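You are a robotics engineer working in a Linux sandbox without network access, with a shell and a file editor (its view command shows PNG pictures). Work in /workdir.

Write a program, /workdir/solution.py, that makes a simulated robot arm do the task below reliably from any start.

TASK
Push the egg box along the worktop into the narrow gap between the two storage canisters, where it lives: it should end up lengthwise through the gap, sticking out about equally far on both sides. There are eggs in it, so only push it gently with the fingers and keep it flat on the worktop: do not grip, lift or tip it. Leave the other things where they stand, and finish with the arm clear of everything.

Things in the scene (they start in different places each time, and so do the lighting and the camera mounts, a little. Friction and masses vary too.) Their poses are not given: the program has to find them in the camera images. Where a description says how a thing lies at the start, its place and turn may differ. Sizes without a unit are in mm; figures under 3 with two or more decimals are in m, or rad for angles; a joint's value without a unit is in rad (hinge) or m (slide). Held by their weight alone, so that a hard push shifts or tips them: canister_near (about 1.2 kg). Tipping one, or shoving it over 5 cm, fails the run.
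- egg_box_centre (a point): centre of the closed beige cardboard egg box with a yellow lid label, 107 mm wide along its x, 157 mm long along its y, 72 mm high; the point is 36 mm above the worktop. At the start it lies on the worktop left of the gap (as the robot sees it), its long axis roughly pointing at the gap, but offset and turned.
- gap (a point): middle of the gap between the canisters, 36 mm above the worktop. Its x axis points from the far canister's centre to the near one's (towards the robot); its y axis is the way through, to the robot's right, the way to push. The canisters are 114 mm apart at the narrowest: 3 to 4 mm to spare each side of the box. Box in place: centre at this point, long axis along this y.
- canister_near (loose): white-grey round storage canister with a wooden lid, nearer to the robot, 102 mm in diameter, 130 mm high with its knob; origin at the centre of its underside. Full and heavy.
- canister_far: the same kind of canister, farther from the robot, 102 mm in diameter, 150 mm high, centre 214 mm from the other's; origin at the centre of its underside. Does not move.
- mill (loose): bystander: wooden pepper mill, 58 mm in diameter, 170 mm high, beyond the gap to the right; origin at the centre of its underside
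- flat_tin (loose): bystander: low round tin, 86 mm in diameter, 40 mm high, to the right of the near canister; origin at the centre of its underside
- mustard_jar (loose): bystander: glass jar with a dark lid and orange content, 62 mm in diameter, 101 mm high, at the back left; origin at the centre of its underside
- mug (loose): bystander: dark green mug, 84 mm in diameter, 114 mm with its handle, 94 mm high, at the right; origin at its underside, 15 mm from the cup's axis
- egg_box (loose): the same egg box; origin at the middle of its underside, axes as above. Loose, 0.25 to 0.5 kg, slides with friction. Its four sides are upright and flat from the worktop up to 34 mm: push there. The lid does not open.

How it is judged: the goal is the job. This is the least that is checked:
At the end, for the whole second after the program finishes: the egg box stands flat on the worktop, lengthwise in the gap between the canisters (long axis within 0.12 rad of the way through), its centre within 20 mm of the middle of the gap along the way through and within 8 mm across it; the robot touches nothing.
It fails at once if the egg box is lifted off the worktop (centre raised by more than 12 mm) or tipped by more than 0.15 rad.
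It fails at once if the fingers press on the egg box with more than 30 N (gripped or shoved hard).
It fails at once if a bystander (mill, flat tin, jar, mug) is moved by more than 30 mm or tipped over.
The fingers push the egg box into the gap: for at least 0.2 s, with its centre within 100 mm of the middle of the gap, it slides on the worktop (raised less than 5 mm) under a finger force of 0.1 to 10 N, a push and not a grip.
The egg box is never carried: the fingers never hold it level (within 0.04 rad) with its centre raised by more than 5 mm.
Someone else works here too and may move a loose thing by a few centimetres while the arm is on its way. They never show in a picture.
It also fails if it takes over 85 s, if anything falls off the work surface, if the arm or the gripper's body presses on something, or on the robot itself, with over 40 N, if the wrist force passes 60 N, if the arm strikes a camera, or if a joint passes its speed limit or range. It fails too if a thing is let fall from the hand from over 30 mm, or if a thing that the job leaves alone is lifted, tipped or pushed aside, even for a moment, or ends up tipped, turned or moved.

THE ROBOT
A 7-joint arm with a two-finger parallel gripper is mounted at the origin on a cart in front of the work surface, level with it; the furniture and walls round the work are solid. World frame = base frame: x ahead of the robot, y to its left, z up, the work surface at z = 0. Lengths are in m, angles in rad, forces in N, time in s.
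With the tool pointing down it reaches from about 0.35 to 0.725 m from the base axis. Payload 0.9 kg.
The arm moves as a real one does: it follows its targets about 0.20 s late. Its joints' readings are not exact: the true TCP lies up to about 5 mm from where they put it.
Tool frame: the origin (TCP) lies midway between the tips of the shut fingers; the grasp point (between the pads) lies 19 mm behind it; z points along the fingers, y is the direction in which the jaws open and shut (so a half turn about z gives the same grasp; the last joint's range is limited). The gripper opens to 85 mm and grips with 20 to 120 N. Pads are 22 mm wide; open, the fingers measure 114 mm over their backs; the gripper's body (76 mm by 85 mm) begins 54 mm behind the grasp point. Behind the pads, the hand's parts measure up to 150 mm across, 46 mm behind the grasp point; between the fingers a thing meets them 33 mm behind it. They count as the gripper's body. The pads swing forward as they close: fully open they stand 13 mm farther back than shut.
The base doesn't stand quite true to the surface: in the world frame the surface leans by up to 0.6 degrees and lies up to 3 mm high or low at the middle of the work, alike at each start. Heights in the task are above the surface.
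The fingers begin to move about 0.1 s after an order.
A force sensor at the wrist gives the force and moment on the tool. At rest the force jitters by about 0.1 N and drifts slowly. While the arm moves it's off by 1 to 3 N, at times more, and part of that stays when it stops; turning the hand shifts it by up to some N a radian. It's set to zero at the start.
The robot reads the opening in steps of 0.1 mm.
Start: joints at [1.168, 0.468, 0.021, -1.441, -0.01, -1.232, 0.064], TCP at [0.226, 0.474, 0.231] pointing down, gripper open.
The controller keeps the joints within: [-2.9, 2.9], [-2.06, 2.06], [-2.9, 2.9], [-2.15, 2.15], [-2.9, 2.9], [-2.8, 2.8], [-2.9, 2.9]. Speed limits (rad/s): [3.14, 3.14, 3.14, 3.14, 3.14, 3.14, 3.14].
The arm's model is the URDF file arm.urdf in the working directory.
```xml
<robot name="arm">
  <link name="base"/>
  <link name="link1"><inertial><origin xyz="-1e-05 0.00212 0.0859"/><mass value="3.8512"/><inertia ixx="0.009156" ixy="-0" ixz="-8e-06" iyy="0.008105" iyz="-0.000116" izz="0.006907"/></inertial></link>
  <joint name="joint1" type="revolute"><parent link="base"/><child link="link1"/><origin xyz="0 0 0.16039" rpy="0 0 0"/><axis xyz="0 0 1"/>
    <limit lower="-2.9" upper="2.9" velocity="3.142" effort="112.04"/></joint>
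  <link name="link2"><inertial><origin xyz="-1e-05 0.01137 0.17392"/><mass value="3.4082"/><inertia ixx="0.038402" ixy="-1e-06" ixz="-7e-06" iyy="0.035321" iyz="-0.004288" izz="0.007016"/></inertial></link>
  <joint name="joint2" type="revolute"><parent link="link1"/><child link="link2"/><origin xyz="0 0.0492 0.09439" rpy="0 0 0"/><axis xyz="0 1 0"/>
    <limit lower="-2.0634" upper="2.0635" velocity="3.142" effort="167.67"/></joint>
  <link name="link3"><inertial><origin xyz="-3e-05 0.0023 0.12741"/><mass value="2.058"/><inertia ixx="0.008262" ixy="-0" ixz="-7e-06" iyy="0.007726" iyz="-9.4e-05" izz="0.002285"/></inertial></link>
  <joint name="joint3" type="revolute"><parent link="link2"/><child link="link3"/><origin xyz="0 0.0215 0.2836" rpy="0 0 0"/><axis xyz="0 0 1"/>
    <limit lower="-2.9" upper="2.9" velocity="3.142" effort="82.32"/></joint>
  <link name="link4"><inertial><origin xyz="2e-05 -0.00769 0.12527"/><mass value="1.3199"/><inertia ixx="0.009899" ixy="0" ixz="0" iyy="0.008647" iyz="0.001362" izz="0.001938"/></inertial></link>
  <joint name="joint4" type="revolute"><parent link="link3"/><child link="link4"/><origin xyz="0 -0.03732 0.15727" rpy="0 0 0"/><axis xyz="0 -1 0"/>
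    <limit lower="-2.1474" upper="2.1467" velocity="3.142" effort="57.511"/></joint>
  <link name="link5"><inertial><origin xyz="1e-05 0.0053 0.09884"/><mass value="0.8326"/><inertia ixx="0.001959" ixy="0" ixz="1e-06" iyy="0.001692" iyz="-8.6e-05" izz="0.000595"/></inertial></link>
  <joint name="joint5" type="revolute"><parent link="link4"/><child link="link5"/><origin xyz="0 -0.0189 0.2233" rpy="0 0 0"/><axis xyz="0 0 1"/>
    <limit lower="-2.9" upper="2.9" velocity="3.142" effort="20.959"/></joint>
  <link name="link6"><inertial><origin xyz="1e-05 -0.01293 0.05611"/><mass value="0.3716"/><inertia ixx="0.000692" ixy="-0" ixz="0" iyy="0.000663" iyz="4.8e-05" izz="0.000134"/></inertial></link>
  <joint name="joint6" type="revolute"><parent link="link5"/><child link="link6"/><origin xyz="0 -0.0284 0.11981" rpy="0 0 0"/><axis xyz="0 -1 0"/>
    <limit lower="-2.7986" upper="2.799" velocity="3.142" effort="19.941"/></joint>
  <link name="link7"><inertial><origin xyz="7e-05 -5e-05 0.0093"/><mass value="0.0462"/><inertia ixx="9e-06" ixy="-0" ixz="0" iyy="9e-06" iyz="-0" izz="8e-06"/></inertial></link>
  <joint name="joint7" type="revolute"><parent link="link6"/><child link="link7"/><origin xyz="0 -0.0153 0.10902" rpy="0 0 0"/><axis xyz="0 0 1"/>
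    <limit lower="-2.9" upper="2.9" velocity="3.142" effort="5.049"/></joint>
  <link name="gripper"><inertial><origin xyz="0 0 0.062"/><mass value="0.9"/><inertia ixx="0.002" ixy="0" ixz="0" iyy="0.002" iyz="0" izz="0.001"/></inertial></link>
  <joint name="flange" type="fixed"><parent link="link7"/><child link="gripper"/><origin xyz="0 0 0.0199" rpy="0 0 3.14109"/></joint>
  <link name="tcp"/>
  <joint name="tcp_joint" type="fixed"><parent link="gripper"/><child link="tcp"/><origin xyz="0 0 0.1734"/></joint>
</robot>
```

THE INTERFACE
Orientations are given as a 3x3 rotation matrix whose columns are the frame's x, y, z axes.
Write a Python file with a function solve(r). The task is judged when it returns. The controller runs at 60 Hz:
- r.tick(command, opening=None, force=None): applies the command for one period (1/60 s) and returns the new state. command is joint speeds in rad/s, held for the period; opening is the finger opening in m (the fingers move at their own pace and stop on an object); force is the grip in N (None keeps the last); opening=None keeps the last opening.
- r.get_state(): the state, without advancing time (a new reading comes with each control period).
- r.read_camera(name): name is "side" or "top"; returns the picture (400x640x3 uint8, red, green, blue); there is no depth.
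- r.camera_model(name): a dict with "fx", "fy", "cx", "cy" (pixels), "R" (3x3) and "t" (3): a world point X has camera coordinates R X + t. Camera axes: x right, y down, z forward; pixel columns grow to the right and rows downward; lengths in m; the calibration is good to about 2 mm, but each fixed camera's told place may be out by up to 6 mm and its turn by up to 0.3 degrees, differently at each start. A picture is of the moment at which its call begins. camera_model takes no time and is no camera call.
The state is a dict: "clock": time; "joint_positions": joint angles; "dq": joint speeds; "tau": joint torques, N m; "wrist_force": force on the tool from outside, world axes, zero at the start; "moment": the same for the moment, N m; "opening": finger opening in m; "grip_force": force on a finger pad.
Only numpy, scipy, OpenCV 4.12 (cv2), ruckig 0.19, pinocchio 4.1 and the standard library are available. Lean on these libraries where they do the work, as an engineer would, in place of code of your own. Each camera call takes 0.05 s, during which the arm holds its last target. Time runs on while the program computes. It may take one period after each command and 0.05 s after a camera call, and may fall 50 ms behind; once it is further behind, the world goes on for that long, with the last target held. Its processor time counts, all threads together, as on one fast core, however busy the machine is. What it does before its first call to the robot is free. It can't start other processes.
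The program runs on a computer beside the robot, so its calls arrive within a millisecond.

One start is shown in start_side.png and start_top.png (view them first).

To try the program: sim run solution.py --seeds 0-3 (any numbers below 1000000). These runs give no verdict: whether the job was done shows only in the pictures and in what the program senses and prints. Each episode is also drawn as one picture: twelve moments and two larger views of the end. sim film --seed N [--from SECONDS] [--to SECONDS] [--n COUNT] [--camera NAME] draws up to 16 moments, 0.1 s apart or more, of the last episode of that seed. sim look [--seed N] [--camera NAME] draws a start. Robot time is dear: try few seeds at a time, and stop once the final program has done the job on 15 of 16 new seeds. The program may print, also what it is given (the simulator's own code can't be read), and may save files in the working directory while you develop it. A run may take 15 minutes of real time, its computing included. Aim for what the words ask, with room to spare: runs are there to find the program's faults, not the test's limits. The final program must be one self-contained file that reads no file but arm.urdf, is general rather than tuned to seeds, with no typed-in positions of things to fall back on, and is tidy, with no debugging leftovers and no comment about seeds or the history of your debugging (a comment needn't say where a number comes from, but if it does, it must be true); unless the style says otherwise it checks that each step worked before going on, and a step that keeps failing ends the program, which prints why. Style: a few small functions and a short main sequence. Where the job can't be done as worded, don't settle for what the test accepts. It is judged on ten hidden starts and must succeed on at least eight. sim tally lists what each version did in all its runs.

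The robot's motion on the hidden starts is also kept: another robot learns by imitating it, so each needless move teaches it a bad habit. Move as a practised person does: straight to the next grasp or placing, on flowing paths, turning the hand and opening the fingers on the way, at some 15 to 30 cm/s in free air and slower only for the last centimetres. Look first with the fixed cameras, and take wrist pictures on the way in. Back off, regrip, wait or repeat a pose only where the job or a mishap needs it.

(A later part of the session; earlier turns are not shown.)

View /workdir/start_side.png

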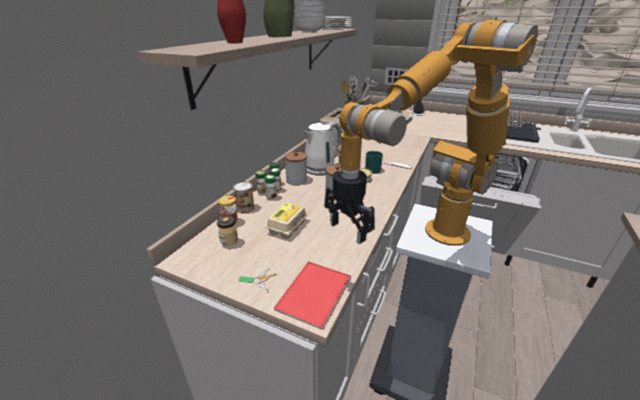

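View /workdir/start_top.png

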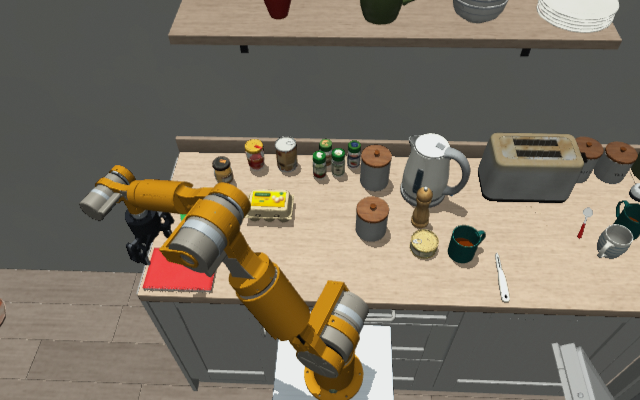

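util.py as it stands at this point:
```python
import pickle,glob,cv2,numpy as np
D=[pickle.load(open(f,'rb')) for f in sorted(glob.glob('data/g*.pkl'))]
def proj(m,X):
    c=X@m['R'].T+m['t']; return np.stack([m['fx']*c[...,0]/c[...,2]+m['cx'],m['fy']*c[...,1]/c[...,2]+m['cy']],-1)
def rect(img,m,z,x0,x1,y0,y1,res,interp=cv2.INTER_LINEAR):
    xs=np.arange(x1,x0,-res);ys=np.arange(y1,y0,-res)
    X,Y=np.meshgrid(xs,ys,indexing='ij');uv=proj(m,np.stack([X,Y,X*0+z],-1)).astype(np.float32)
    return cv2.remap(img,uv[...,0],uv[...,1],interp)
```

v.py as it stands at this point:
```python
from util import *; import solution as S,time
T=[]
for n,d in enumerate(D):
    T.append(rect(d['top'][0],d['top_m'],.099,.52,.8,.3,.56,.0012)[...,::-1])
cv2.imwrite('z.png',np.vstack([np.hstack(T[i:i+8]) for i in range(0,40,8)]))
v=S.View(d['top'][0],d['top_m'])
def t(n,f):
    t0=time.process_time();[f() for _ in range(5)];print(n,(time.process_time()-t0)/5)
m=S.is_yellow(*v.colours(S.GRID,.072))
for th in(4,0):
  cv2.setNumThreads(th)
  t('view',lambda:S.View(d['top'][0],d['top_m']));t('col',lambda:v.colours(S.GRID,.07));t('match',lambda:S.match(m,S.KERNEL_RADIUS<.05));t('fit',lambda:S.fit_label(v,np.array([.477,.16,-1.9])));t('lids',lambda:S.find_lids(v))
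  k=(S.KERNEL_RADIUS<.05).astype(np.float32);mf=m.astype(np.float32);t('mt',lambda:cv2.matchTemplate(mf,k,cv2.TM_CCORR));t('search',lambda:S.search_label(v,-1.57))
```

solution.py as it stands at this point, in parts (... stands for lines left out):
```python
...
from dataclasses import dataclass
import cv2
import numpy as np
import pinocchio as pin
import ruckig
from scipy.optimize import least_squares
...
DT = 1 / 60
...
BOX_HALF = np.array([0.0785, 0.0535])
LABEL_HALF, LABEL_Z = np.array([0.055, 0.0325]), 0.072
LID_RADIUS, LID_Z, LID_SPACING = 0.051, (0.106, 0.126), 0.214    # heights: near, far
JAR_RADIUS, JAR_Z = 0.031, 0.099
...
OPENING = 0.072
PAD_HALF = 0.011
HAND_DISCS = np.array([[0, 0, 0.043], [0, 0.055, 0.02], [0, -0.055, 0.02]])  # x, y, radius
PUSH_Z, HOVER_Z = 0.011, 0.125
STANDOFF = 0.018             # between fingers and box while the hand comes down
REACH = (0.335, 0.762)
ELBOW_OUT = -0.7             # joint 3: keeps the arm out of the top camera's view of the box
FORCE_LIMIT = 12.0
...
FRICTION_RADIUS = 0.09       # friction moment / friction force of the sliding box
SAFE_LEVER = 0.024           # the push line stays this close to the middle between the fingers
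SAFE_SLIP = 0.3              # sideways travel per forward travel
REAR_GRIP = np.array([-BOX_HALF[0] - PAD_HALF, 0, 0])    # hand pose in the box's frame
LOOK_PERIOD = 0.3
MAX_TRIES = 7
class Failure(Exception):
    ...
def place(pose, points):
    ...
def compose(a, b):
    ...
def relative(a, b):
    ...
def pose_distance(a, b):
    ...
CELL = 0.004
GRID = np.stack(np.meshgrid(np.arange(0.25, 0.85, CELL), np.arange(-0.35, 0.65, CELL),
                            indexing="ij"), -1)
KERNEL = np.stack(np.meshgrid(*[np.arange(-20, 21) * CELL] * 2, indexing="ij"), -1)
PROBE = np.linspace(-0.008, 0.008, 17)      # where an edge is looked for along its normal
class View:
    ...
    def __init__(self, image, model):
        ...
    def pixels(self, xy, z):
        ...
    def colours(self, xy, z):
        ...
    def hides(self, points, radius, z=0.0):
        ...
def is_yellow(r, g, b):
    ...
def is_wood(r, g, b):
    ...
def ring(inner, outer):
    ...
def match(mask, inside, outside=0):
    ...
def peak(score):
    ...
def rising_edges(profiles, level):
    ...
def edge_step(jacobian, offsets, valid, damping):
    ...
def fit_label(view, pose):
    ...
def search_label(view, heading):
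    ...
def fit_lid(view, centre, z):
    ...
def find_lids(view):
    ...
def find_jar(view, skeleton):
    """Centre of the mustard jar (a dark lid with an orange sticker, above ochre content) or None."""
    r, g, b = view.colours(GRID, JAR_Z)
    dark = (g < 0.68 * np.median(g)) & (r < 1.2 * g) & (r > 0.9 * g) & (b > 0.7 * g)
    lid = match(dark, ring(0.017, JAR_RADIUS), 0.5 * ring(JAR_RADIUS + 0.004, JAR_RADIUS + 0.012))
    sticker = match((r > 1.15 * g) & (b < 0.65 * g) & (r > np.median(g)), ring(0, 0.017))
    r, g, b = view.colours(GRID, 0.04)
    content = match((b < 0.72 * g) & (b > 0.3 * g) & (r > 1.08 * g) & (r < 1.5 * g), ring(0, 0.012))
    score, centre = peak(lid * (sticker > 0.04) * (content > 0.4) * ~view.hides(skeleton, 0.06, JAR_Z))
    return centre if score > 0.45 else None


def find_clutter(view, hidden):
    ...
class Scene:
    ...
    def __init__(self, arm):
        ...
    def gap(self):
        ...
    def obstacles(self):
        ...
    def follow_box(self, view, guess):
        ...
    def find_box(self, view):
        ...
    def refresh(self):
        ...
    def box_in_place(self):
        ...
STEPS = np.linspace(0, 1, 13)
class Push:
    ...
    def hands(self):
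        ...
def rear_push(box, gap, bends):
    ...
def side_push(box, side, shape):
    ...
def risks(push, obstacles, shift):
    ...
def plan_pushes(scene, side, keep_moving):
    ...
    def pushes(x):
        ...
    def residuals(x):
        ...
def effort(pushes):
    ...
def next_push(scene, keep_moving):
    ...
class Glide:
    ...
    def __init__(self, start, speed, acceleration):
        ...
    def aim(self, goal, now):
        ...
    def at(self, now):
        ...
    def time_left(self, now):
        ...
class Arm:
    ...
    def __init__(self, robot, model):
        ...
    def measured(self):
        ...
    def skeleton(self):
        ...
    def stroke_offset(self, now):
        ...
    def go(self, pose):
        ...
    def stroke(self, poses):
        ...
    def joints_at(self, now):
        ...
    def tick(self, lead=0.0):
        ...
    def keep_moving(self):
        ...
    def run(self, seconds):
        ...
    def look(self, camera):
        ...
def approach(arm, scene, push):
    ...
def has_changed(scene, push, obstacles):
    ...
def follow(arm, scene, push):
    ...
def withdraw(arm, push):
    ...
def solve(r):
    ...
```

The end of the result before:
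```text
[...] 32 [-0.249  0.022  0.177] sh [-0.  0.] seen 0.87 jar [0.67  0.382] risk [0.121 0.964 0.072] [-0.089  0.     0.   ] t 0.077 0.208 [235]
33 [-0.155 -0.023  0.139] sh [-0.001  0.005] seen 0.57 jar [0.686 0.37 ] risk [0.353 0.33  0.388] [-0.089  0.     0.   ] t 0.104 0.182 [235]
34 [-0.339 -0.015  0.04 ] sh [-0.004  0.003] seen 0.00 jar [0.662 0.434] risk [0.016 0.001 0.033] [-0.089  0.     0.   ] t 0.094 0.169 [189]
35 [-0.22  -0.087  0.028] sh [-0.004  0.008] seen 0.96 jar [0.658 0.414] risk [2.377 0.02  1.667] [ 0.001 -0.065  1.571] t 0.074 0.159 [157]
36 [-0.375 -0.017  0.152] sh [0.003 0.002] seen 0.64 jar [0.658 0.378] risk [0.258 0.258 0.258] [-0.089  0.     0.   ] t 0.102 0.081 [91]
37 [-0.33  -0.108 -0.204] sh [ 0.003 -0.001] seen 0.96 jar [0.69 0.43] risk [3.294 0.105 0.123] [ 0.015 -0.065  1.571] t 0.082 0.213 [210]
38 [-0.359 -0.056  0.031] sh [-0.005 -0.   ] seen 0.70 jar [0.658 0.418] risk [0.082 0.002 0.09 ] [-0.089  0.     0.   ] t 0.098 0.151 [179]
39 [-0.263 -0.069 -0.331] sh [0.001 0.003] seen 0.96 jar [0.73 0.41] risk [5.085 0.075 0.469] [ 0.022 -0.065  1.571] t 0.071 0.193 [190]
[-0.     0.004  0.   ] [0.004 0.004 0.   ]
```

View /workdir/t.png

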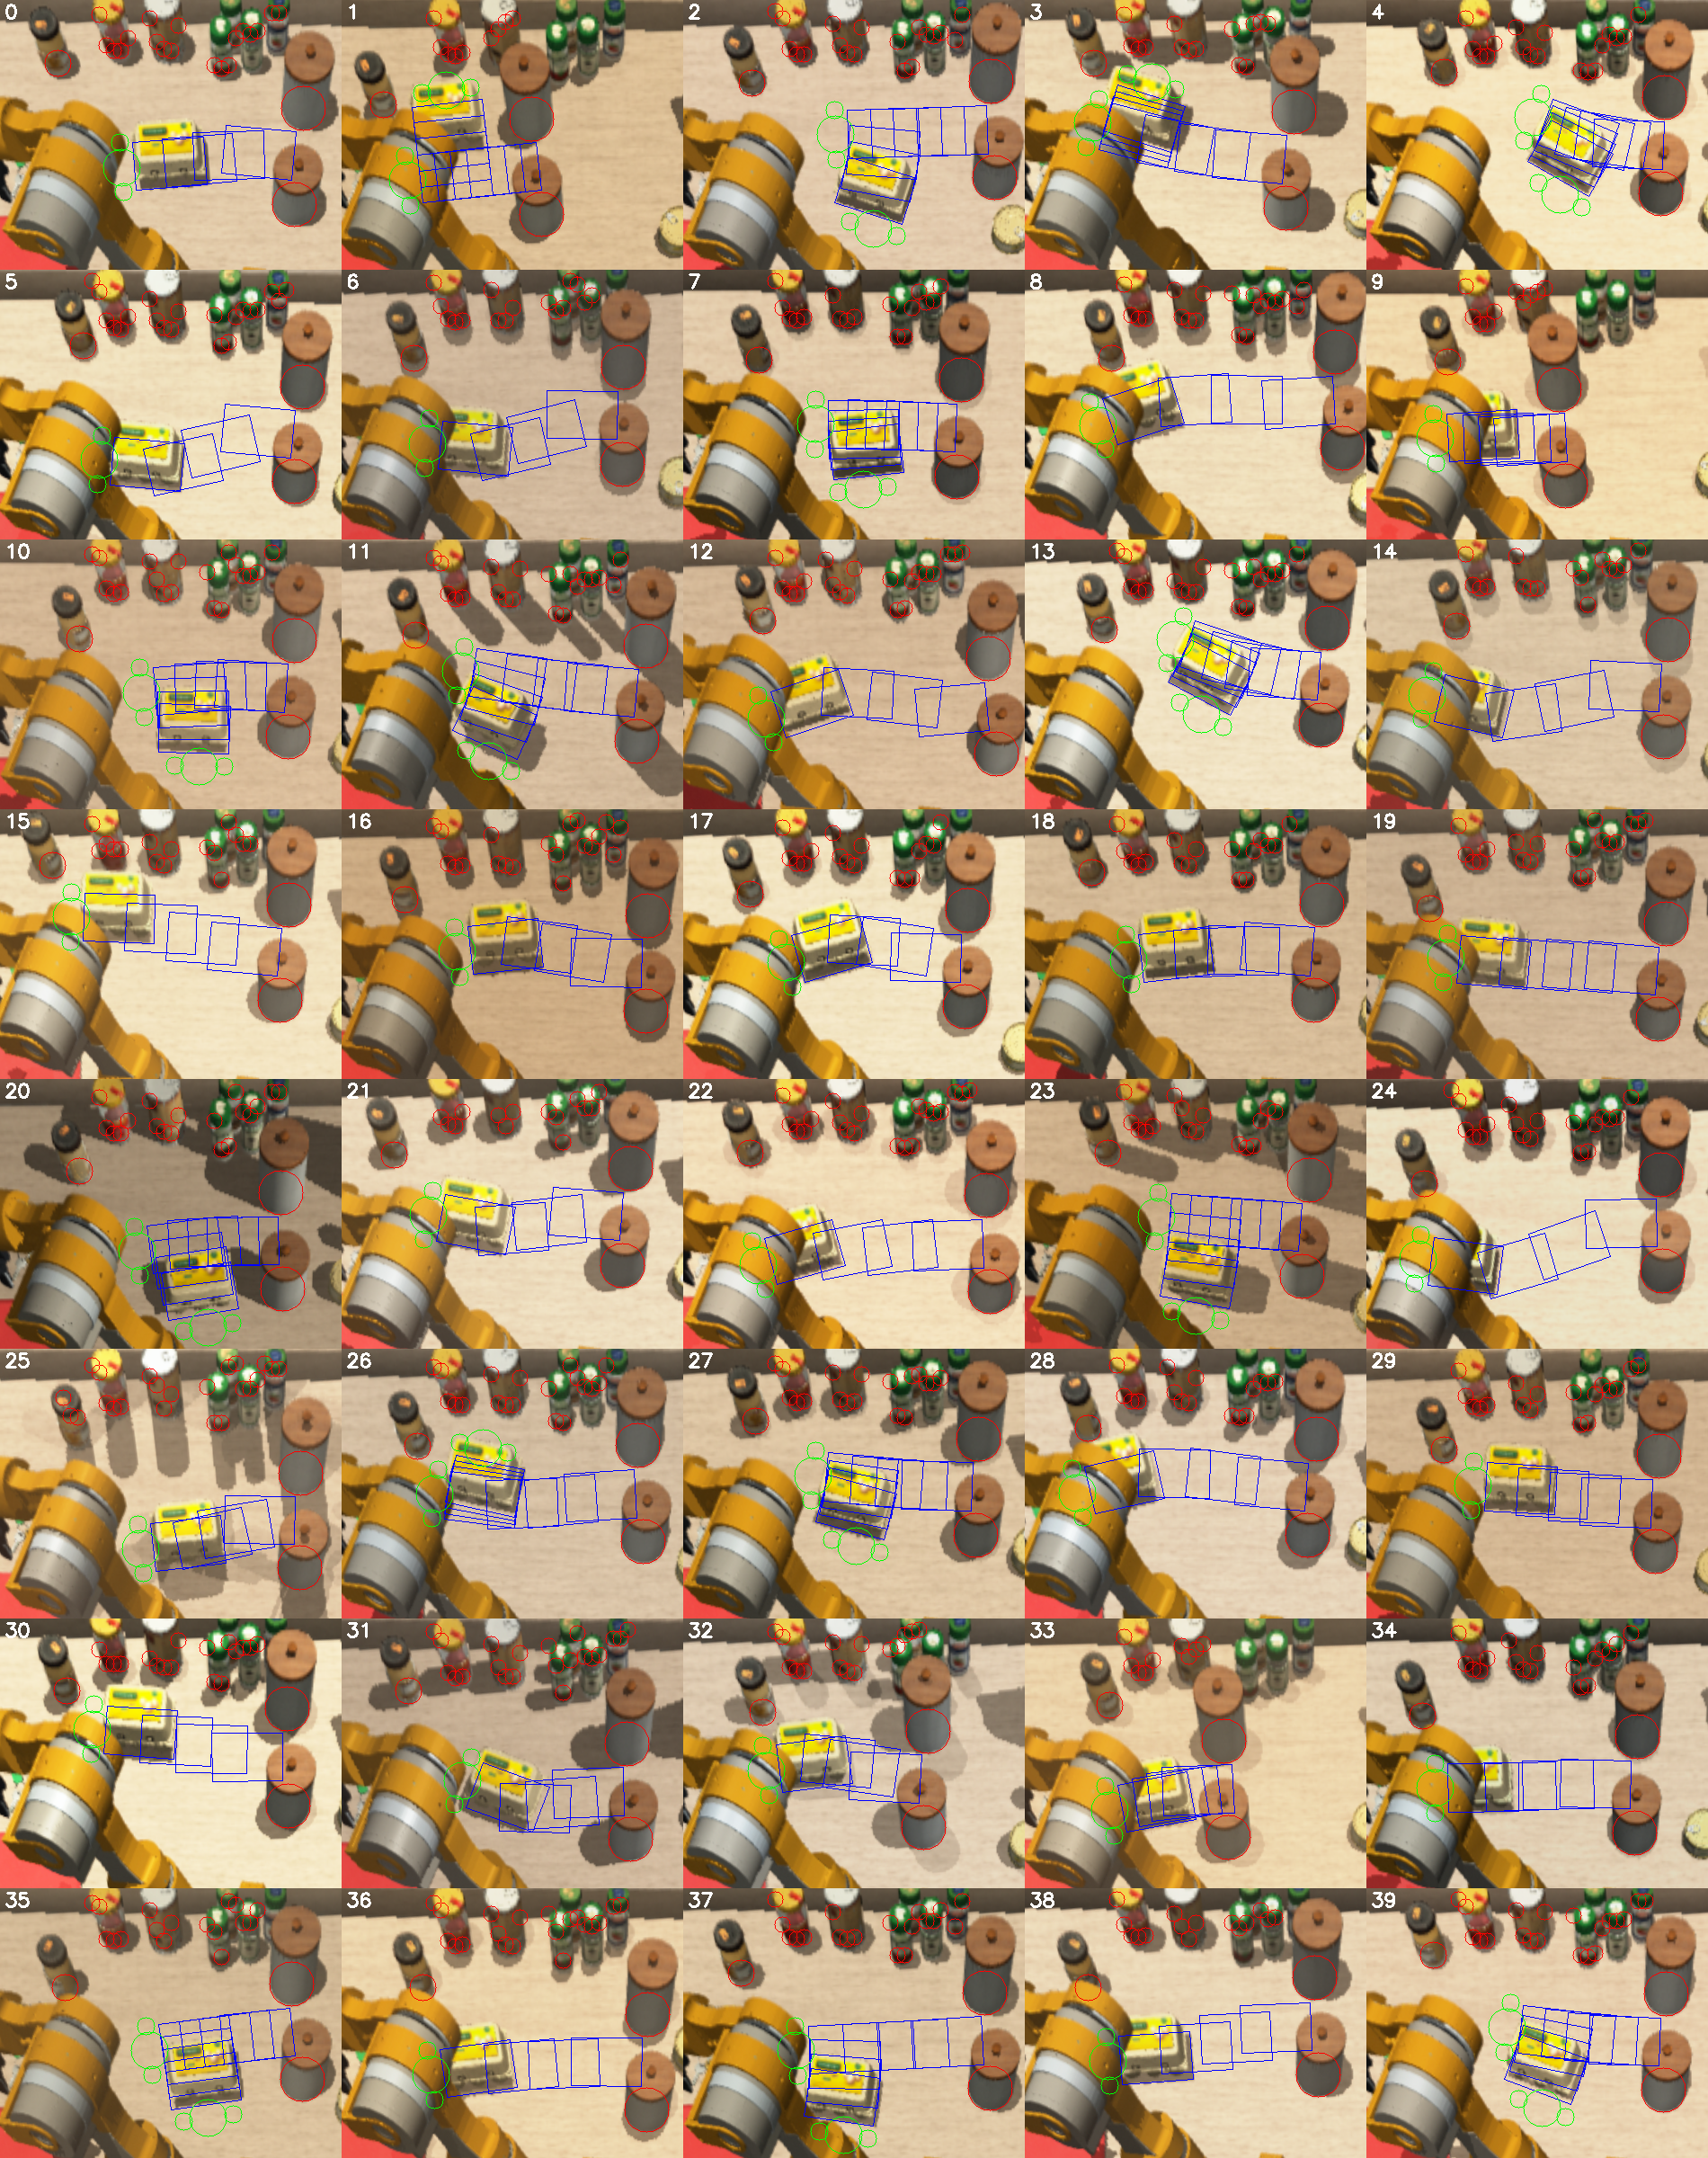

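```bash
cd /workdir; sed -i 's/& (r < 1.2 \* g) & (r > 0.9 \* g) & (b > 0.7 \* g)/\& (r < (np.median(r \/ g) + 0.06) * g) \& (r > 0.9 * g) \& (b > 0.7 * g)/' solution.py
OMP_NUM_THREADS=1 python off.py | grep -c None
cat > dbg_tail.py <<'E'

# ---- dev logging
import pickle, os, time
np.set_printoptions(precision=4,suppress=True,linewidth=200)
LOG=dict(t=[],fb=[],img=[],plans=[]); G={}
_tick=Arm.tick
def tick(s,lead=0.):
    _tick(s,lead); G['arm']=s
    LOG['t'].append(np.r_[s.clock,s.measured(),s.state['wrist_force'],s.state['moment'],s.q,s.state['dq']])
Arm.tick=tick
_look=Arm.look
def look(s,c):
    v=_look(s,c); LOG['img'].append((s.clock,c,v.image,v.model,s.measured(),s.skeleton())); return v
Arm.look=look
_fb=Scene.follow_box
def fb(s,v,g):
    ok=_fb(s,v,g); G['scene']=s
    LOG['fb'].append(np.r_[s.arm.clock,ok,s.box if s.box is not None else np.zeros(3),s.arm.measured(),s.gap]); return ok
Scene.follow_box=fb
_np=next_push
def next_push(sc,km):
    t=sc.arm.clock; p=_np(sc,km); LOG['plans'].append((sc.arm.clock,p.grip,p.boxes))
    print('plan %.2f-%.2f'%(t,sc.arm.clock),'box',relative(sc.gap,sc.box),'grip',p.grip,'end',relative(sc.gap,p.boxes[-1]),'jar',sc.jar,'sh',sc.shift[:2]); return p
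_ap,_fo=approach,follow
def approach(a,s,p):
    o=s.obstacles; ok=_ap(a,s,p)
    if not ok: print(' approach broke at %.2f z %.3f'%(a.clock,a.measured()[2]),s.box-p.boxes[0],(s.obstacles-o)[:3,:2].ravel() if o.shape==s.obstacles.shape else 'shape')
    return ok
def follow(a,s,p):
    t=a.clock; ok=_fo(a,s,p); print(' follow',ok,'%.2f-%.2f'%(t,a.clock),relative(s.gap,s.box)); return ok
_solve=solve
def solve(r):
    _solve(r); s=G['scene']; print('final',relative(s.gap,s.box),'lids moved',(find_lids(G['arm'].look('top'))-find_lids(View(*LOG['img'][0][2:4]))).ravel())
    G['arm'].look('side')
    os.makedirs('logs',exist_ok=True); n='logs/%.4f.pkl'%LOG['img'][0][3]['t'][1]; print(n); pickle.dump(LOG,open(n,'wb'))
E
cat solution.py dbg_tail.py > dbg.py; sim run dbg.py --seeds 0-2; ls pics
```

```text
2
seed 0: ran (10.67 s, 0.07 s of it while the program computed)
  peaks (forces smoothed over 0.04 s; joint_speed as a share of its limit): {'wrist_N': 1.83, 'joint_speed': 0.48}
  printed:
    plan 0.08-0.27 box [-0.2841 -0.0443  0.1732] grip [-0.0895  0.      0.    ] end [0. 0. 0.] jar [0.738 0.43 ] sh [-0.0063  0.0152]
     follow True 2.52-7.73 [-0.0015  0.      0.0146]
    The egg box is in the gap.
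    final [-0.0002 -0.0001  0.0068] lids moved [ 0.0001 -0.     -0.     -0.    ]
    logs/0.4539.pkl
seed 1: ran (15.82 s, 0.07 s of it while the program computed)
  peaks (forces smoothed over 0.04 s; joint_speed as a share of its limit): {'wrist_N': 1.57, 'joint_speed': 0.37}
  printed:
    plan 0.08-0.33 box [-0.1811  0.108   0.0044] grip [ 0.0001  0.0645 -1.5708] end [-0.1805 -0.0002  0.0047] jar [0.646 0.466] sh [ 0.0024 -0.0008]
     follow True 3.27-5.85 [-0.1809  0.0012  0.0048]
    plan 6.67-6.97 box [-0.1809  0.0005  0.0035] grip [-0.0895  0.      0.    ] end [0. 0. 0.] jar [0.646 0.466] sh [ 0.0024 -0.0008]
     follow True 9.28-12.90 [-0.0015  0.0006  0.0094]
    The egg box is in the gap.
    final [-0.0004  0.0006  0.0119] lids moved [ 0.0001  0.     -0.0001 -0.0001]
    logs/0.4263.pkl
seed 2: stopped at 3.47 s: the arm or the gripper's body pressed on something with over 40 N (gripper body on jar_1_c1) (3.47 s)
  peaks (forces smoothed over 0.04 s; joint_speed as a share of its limit): {'wrist_N': 43.23, 'joint_speed': 0.36}; upsets: ['egg_box was moved 19 mm at 1.8 s']
  printed:
    plan 0.08-0.33 box [-0.3295  0.066  -0.2248] grip [-0.0095  0.0645 -1.5708] end [-0.3374  0.0281 -0.1751] jar [0.742 0.406] sh [-0.0036  0.0107]
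     approach broke at 1.97 z 0.126 [ 0.0162 -0.0093  0.0063] [-0.  0.  0. -0.  0.  0.]
    plan 2.03-2.33 box [-0.3214  0.083  -0.2202] grip [ 0.022   0.0645 -1.5708] end [-0.3348  0.0372 -0.3268] jar [0.742 0.406] sh [-0.0036  0.0107]
     approach broke at 3.45 z 0.056 [-0.0004  0.0002  0.0086] [ 0.      0.0002 -0.     -0.      0.      0.    ]
seed 0 drawn, picture: /workdir/pics/film_43_0.png
seed 1 drawn, picture: /workdir/pics/film_43_1.png
seed 2 drawn, picture: /workdir/pics/film_43_2.png
3 run
film_43_0.png
film_43_1.png
film_43_2.png
```

View /workdir/pics/film_43_2.png

View /workdir/pics/film_43_1.png

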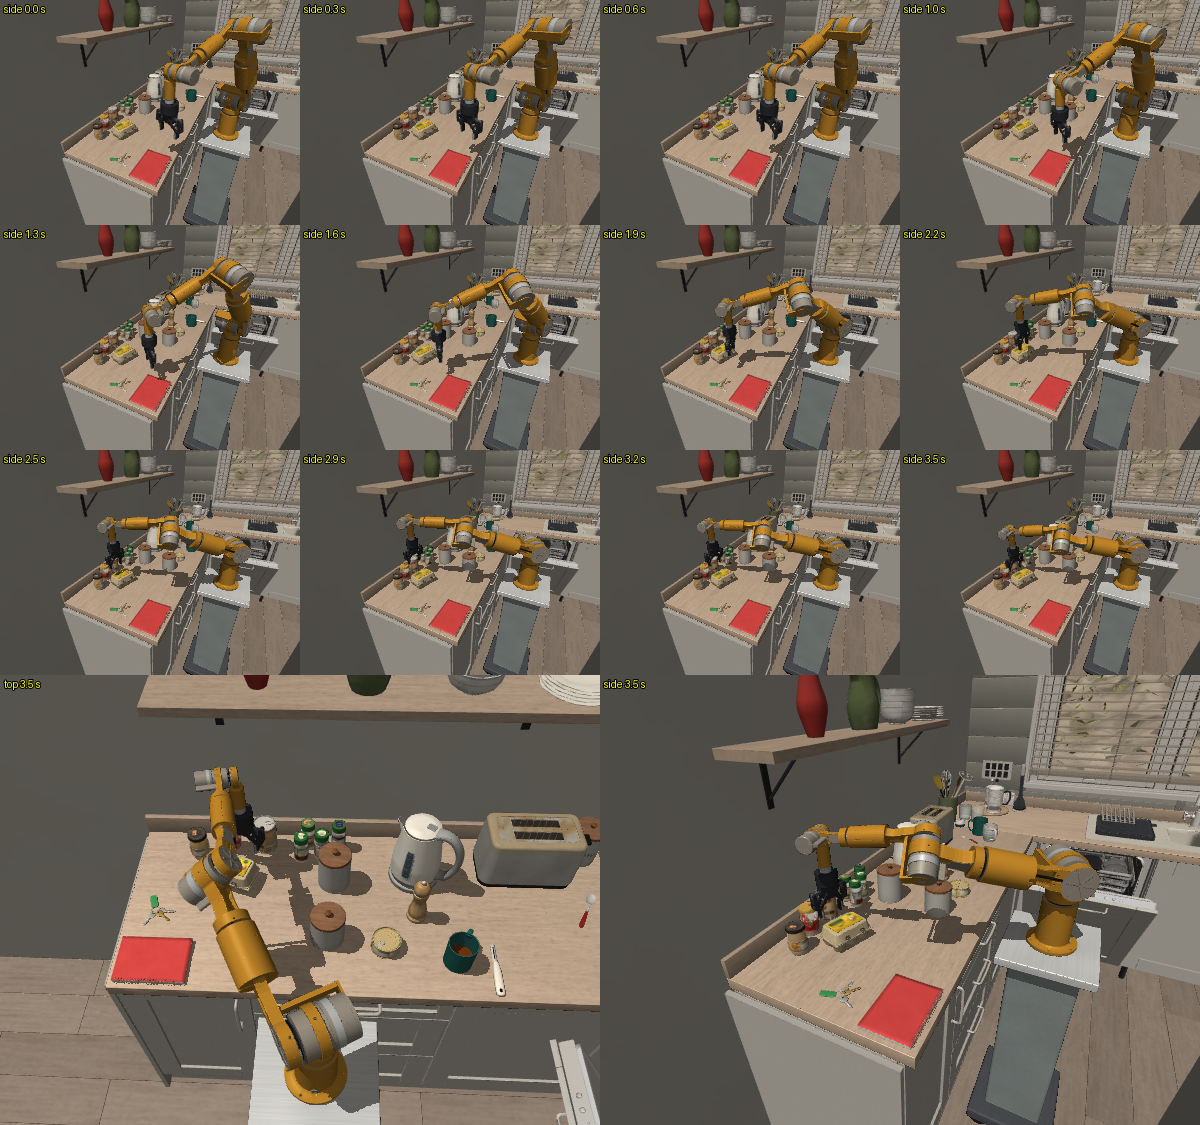

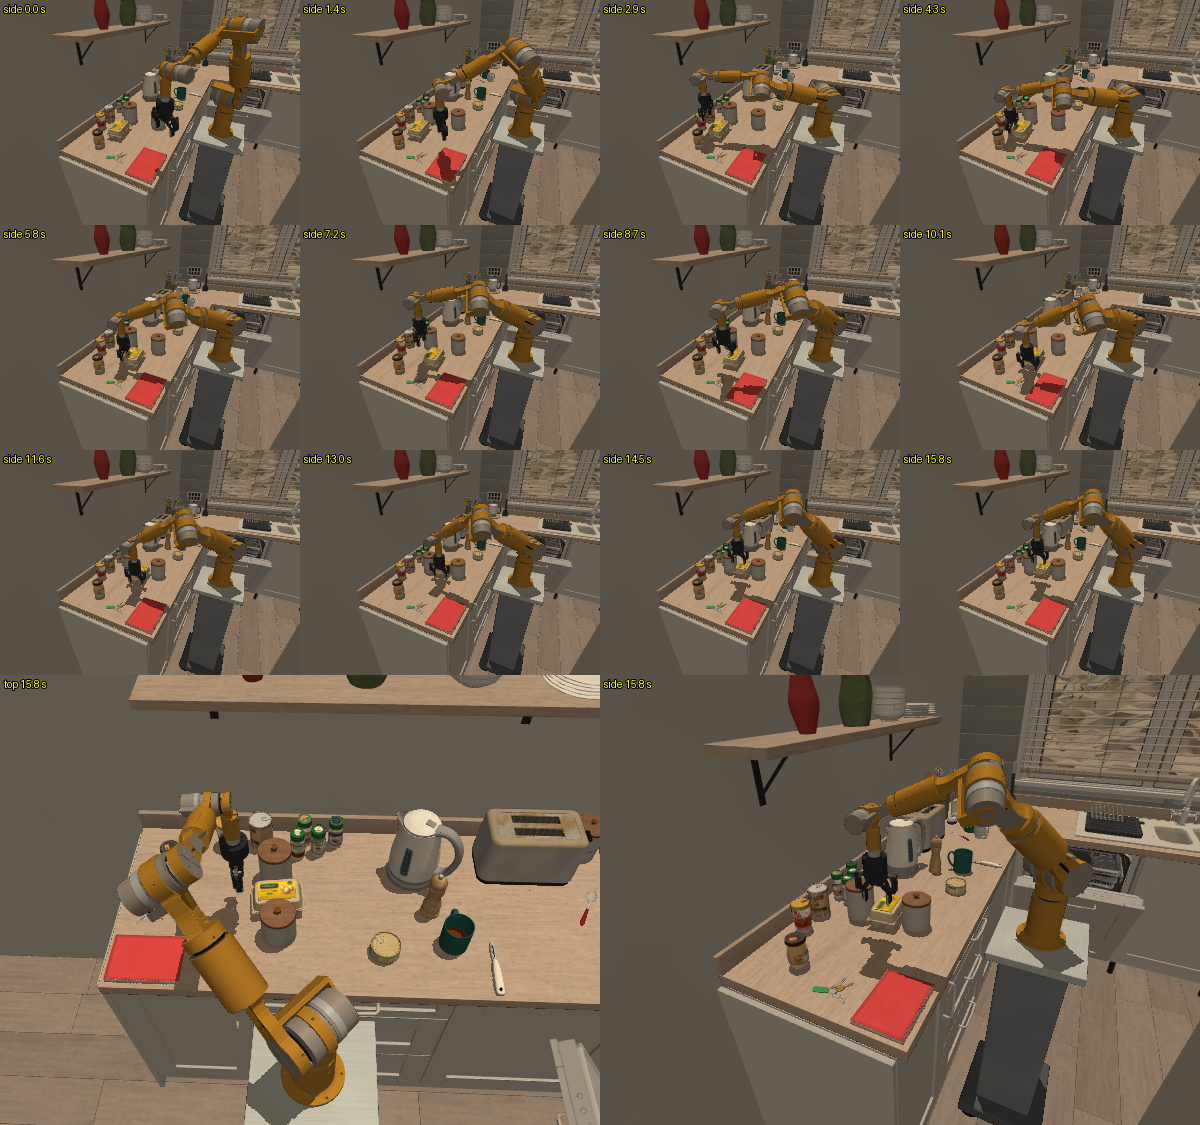

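```bash
cd /workdir; cat > v.py <<'E'
from util import *; import solution as S
res=.0006
def med(c,z): return np.median([rect(d[c][0],d[c+'_m'],z,.64,.86,-.1,.4,res) for d in D],0).astype(np.uint8)[...,::-1].copy()
px=lambda xy:(int((.4-xy[1])/res),int((.86-xy[0])/res))
class R:
    def __init__(s,d): s.d=d
    def get_state(s): return s.d['s']
    def tick(s,*a,**k): return s.d['s']
    def read_camera(s,n): return s.d[n][0]
    def camera_model(s,n): return s.d[n+'_m']
C=[]
for d in D:
    sc=S.Scene(S.Arm(R(d),S.pin.buildModelFromUrdf('arm.urdf')));C+=list(sc.clutter[:,:2]+sc.shift[:2]-[.012,0])
rows=[]
for z in(0,.08,.1,.12):
    r=[]
    for c in('top','side'):
        im=med(c,z)
        for x in(.7,.75,.8): cv2.line(im,px((x,.4)),px((x,-.1)),(255,0,0),1)
        for y in(0,.1,.2,.3): cv2.line(im,px((.6,y)),px((.9,y)),(255,0,0),1)
        if z==0 and c=='top':
            for p in C: cv2.circle(im,px(p),1,(0,255,0),-1)
        r.append(im)
    rows.append(np.hstack(r))
cv2.imwrite('z.png',np.vstack(rows))
E
python v.py
cat > lg.py <<'E'
import pickle,sys,numpy as np,solution as S
np.set_printoptions(precision=4,suppress=True,linewidth=200)
L=pickle.load(open(sys.argv[1],'rb'));T=np.array(L['t'])
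for f in L['fb']:
    b,h,gap=f[2:5],f[5:9],f[9:12];i=np.searchsorted(T[:,0],f[0])
    g=S.relative(b,h[[0,1,3]]);g[2]=(g[2]+np.pi/4)%(np.pi/2)-np.pi/4
    print('%.2f %d'%(f[0],f[1]),'box',S.relative(gap,b),'hand in box',g,'z %.3f'%h[2],'F',T[max(i-6,0):i+1,5:8].mean(0).round(1))
E
python lg.py logs/0.4539.pkl;python lg.py logs/0.4263.pkl
```

View /workdir/z.png

```text
0.08 1 box [-0.2841 -0.0443  0.1732] hand in box [-0.3124 -0.2677 -0.519 ] z 0.231 F [-0.  -0.1  0. ]
0.60 1 box [-0.2841 -0.0443  0.1731] hand in box [-0.3116 -0.2646 -0.5083] z 0.229 F [-0.7  0.4 -0.1]
0.92 1 box [-0.2841 -0.0444  0.1733] hand in box [-0.2848 -0.2264 -0.4261] z 0.187 F [-1.4 -0.1  0.1]
1.25 1 box [-0.2841 -0.0443  0.1731] hand in box [-0.2281 -0.1529 -0.2836] z 0.134 F [-0.5  0.3 -1. ]
1.58 1 box [-0.2841 -0.0443  0.173 ] hand in box [-0.1712 -0.0715 -0.1311] z 0.126 F [-1.   0.8  0. ]
1.67 1 box [-0.2841 -0.0443  0.1729] hand in box [-0.1573 -0.0523 -0.0941] z 0.126 F [-0.9  0.5  0.1]
1.85 1 box [-0.2841 -0.0443  0.1745] hand in box [-0.135  -0.0214 -0.037 ] z 0.126 F [-0.9  0.2 -0.4]
2.03 1 box [-0.2841 -0.0443  0.1749] hand in box [-0.1255 -0.0085 -0.0099] z 0.121 F [-0.4 -0.2  0.5]
2.22 1 box [-0.2841 -0.0443  0.173 ] hand in box [-0.126  -0.0045  0.0026] z 0.098 F [-1.5  0.2  0.6]
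2.38 1 box [-0.2841 -0.0443  0.1727] hand in box [-0.1248 -0.005   0.0028] z 0.066 F [-1.3  0.4  0.2]
2.52 1 box [-0.2843 -0.0444  0.172 ] hand in box [-0.1241 -0.0051  0.0028] z 0.040 F [-1.6  0.  -0.4]
3.52 0 box [-0.2843 -0.0444  0.172 ] hand in box [-0.0928 -0.0052  0.0086] z 0.011 F [-1.3  0.6 -0.3]
3.85 1 box [-0.2584 -0.039   0.192 ] hand in box [-0.0961 -0.0038 -0.0041] z 0.011 F [-1.2  0.7 -0.7]
4.18 1 box [-0.2341 -0.0339  0.1981] hand in box [-0.096  -0.0024 -0.012 ] z 0.012 F [-1.3  0.3 -0.8]
4.52 1 box [-0.2089 -0.0276  0.1728] hand in box [-0.0957 -0.0037  0.0002] z 0.012 F [-1.5  1.2 -1. ]
4.85 1 box [-0.184  -0.0217  0.171 ] hand in box [-0.0955 -0.0015 -0.0162] z 0.012 F [-1.5  0.5 -0.9]
5.18 1 box [-0.1603 -0.0157  0.1256] hand in box [-0.0955 -0.003  -0.0006] z 0.012 F [-1.8  0.5 -1.3]
5.52 1 box [-0.1376 -0.0109  0.097 ] hand in box [-0.0952 -0.0022 -0.0058] z 0.012 F [-1.4  0.8 -0.8]
5.85 1 box [-0.1162 -0.0054  0.0552] hand in box [-0.095  -0.0021 -0.0028] z 0.013 F [-0.9  0.7 -0.7]
6.18 1 box [-0.0948 -0.0012  0.0156] hand in box [-0.095  -0.0012 -0.0091] z 0.012 F [-1.   1.6  1.3]
6.52 1 box [-0.0714 -0.0006  0.0041] hand in box [-0.095  -0.0011 -0.0084] z 0.010 F [-1.1  1.4  1.1]
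6.85 1 box [-0.0476 -0.0012 -0.0086] hand in box [-0.0945 -0.0016  0.0022] z 0.011 F [-0.8  0.8 -0.7]
7.18 1 box [-0.0247 -0.0009 -0.0107] hand in box [-0.0944 -0.0014  0.0078] z 0.011 F [-0.8  1.3 -0.3]
7.52 1 box [-0.0066 -0.0002  0.0083] hand in box [-0.0942  0.0003 -0.0061] z 0.012 F [-0.9  1.  -0.7]
7.73 1 box [-0.0015  0.      0.0146] hand in box [-0.0942  0.0009 -0.0119] z 0.012 F [-0.8  1.  -0.8]
8.55 1 box [-0.0002 -0.0001  0.007 ] hand in box [-0.1061  0.0011 -0.015 ] z 0.059 F [-1.1  0.2 -0.3]
0.08 1 box [-0.1811  0.108   0.0044] hand in box [-0.1951 -0.3525 -0.5545] z 0.231 F [-0.  -0.1 -0.1]
0.65 1 box [-0.1811  0.108   0.0043] hand in box [-0.1952 -0.3498 -0.5582] z 0.230 F [-0.3  0.4  0.2]
0.97 1 box [-0.1811  0.1083 -0.0015] hand in box [-0.1762 -0.3139 -0.6401] z 0.189 F [-0.8  0.5  0.1]
1.30 1 box [-0.181   0.1083 -0.0021] hand in box [-0.1421 -0.2406  0.7549] z 0.134 F [-0.6  0.2 -0.3]
1.63 1 box [-0.1811  0.1083 -0.0017] hand in box [-0.1067 -0.1591  0.5661] z 0.125 F [-1.2  0.7 -0.6]
1.97 1 box [-0.181   0.1085 -0.0101] hand in box [-0.0719 -0.0795  0.3925] z 0.126 F [-0.8  0.4  0.6]
2.30 1 box [-0.1812  0.1081  0.0032] hand in box [-0.0378  0.0023  0.194 ] z 0.126 F [-0.2  0.2 -0.2]
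2.42 1 box [-0.1811  0.1078  0.0088] hand in box [-0.0253  0.0306  0.1256] z 0.126 F [-0.5 -0.1  0.7]
2.60 0 box [-0.1813  0.1078  0.0093] hand in box [-0.0076  0.064   0.0478] z 0.125 F [-0.8  0.2  0.1]
2.78 0 box [-0.1813  0.1078  0.0093] hand in box [-0.0012  0.0787  0.0135] z 0.120 F [-1.3 -0.4  0.8]
2.97 0 box [-0.1813  0.1078  0.0093] hand in box [0.     0.0838 0.0026] z 0.097 F [-1.9 -0.   0.5]
3.13 0 box [-0.1813  0.1078  0.0093] hand in box [ 0.0025  0.0859 -0.0012] z 0.066 F [-1.4 -0.5  0.1]
3.27 0 box [-0.1813  0.1078  0.0093] hand in box [ 0.0023  0.0858 -0.0012] z 0.041 F [-1.   0.  -0.5]
4.27 1 box [-0.1807  0.0899  0.0233] hand in box [ 0.0016  0.0723 -0.0136] z 0.009 F [-0.3 -0.3 -1.1]
4.60 1 box [-0.1809  0.0684  0.0111] hand in box [ 0.0009  0.072  -0.006 ] z 0.009 F [-0.   0.  -0.7]
4.93 1 box [-0.1811  0.0475  0.0012] hand in box [ 0.0005  0.072  -0.0005] z 0.009 F [-0.3  0.  -1. ]
5.27 1 box [-0.1809  0.0251  0.0049] hand in box [ 0.0007  0.0721 -0.0023] z 0.009 F [-0.4  0.3 -1.2]
5.60 1 box [-0.1809  0.007   0.0043] hand in box [ 0.0003  0.072  -0.0006] z 0.011 F [-0.3  0.1 -0.8]
5.85 1 box [-0.1809  0.0012  0.0048] hand in box [ 0.0005  0.0721 -0.0008] z 0.012 F [-0.5  0.1 -1. ]
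6.67 1 box [-0.1809  0.0005  0.0036] hand in box [0.0001 0.0833 0.0016] z 0.058 F [-1.7 -0.2 -0.3]
7.30 1 box [-0.1809  0.0004  0.0054] hand in box [0.0006 0.0835 0.0146] z 0.125 F [-1.6 -0.3 -0.2]
7.63 1 box [-0.1809  0.0003  0.0054] hand in box [-0.0145  0.0728  0.2422] z 0.126 F [-1.3 -0.7 -0.2]
7.97 1 box [-0.1809  0.0004  0.0039] hand in box [-0.0432  0.0513  0.6559] z 0.127 F [-0.5 -0.3  0.3]
8.28 1 box [-0.1808  0.0004  0.0038] hand in box [-0.0714  0.0302 -0.504 ] z 0.127 F [-0.2  0.4 -0.4]
8.45 1 box [-0.1808  0.0003  0.0063] hand in box [-0.086   0.0195 -0.2962] z 0.127 F [0.4 0.4 0.4]
8.62 1 box [-0.1808  0.0003  0.0044] hand in box [-0.0976  0.0107 -0.1287] z 0.127 F [ 0.1  1.1 -0.3]
8.78 1 box [-0.1808  0.0004  0.0046] hand in box [-0.103   0.0067 -0.0356] z 0.125 F [ 0.7  0.8 -0.2]
8.95 1 box [-0.1808  0.0004  0.0046] hand in box [-0.1059  0.0049 -0.005 ] z 0.109 F [0.2 0.7 0.5]
9.12 1 box [-0.1808  0.0003  0.0053] hand in box [-0.1063  0.0033  0.0002] z 0.076 F [ 0.6  0.5 -0.1]
9.28 1 box [-0.1809  0.0003  0.0048] hand in box [-0.1064  0.0028  0.002 ] z 0.044 F [1.  1.  0.3]
10.23 1 box [-0.1752  0.0008  0.0087] hand in box [-0.0859  0.002  -0.0017] z 0.011 F [ 0.4  2.2 -0.3]
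10.55 1 box [-0.1515  0.0005  0.006 ] hand in box [-0.0862  0.0024 -0.0023] z 0.012 F [ 0.7  1.7 -1.1]
10.87 1 box [-0.1287 -0.0001  0.0071] hand in box [-0.0858  0.0033 -0.0066] z 0.012 F [ 0.1  2.4 -1.1]
11.18 1 box [-0.1063 -0.0002  0.0034] hand in box [-0.0856  0.0034 -0.0062] z 0.012 F [ 0.4  1.8 -0.9]
11.50 1 box [-0.084  -0.0006 -0.0025] hand in box [-0.0855  0.0035 -0.0024] z 0.012 F [ 0.6  1.7 -1.4]
11.82 1 box [-0.0617 -0.0005 -0.0031] hand in box [-0.0854  0.0037 -0.0008] z 0.012 F [ 0.6  1.8 -1. ]
12.13 1 box [-0.0397 -0.0008 -0.0143] hand in box [-0.0851  0.0034  0.0121] z 0.012 F [ 0.8  2.  -1.4]
12.45 1 box [-0.018  -0.0003 -0.0043] hand in box [-0.085   0.0042  0.0072] z 0.012 F [ 0.5  1.5 -0.9]
12.77 1 box [-0.004   0.0006  0.0098] hand in box [-0.0847  0.0051 -0.0033] z 0.012 F [ 0.2  1.6 -0.6]
12.90 1 box [-0.0015  0.0006  0.0094] hand in box [-0.0847  0.0052 -0.0027] z 0.012 F [ 0.5  1.7 -0.9]
13.70 1 box [-0.0005  0.0006  0.0125] hand in box [-0.0964  0.0061 -0.0141] z 0.059 F [ 0.8  0.5 -0.7]
```

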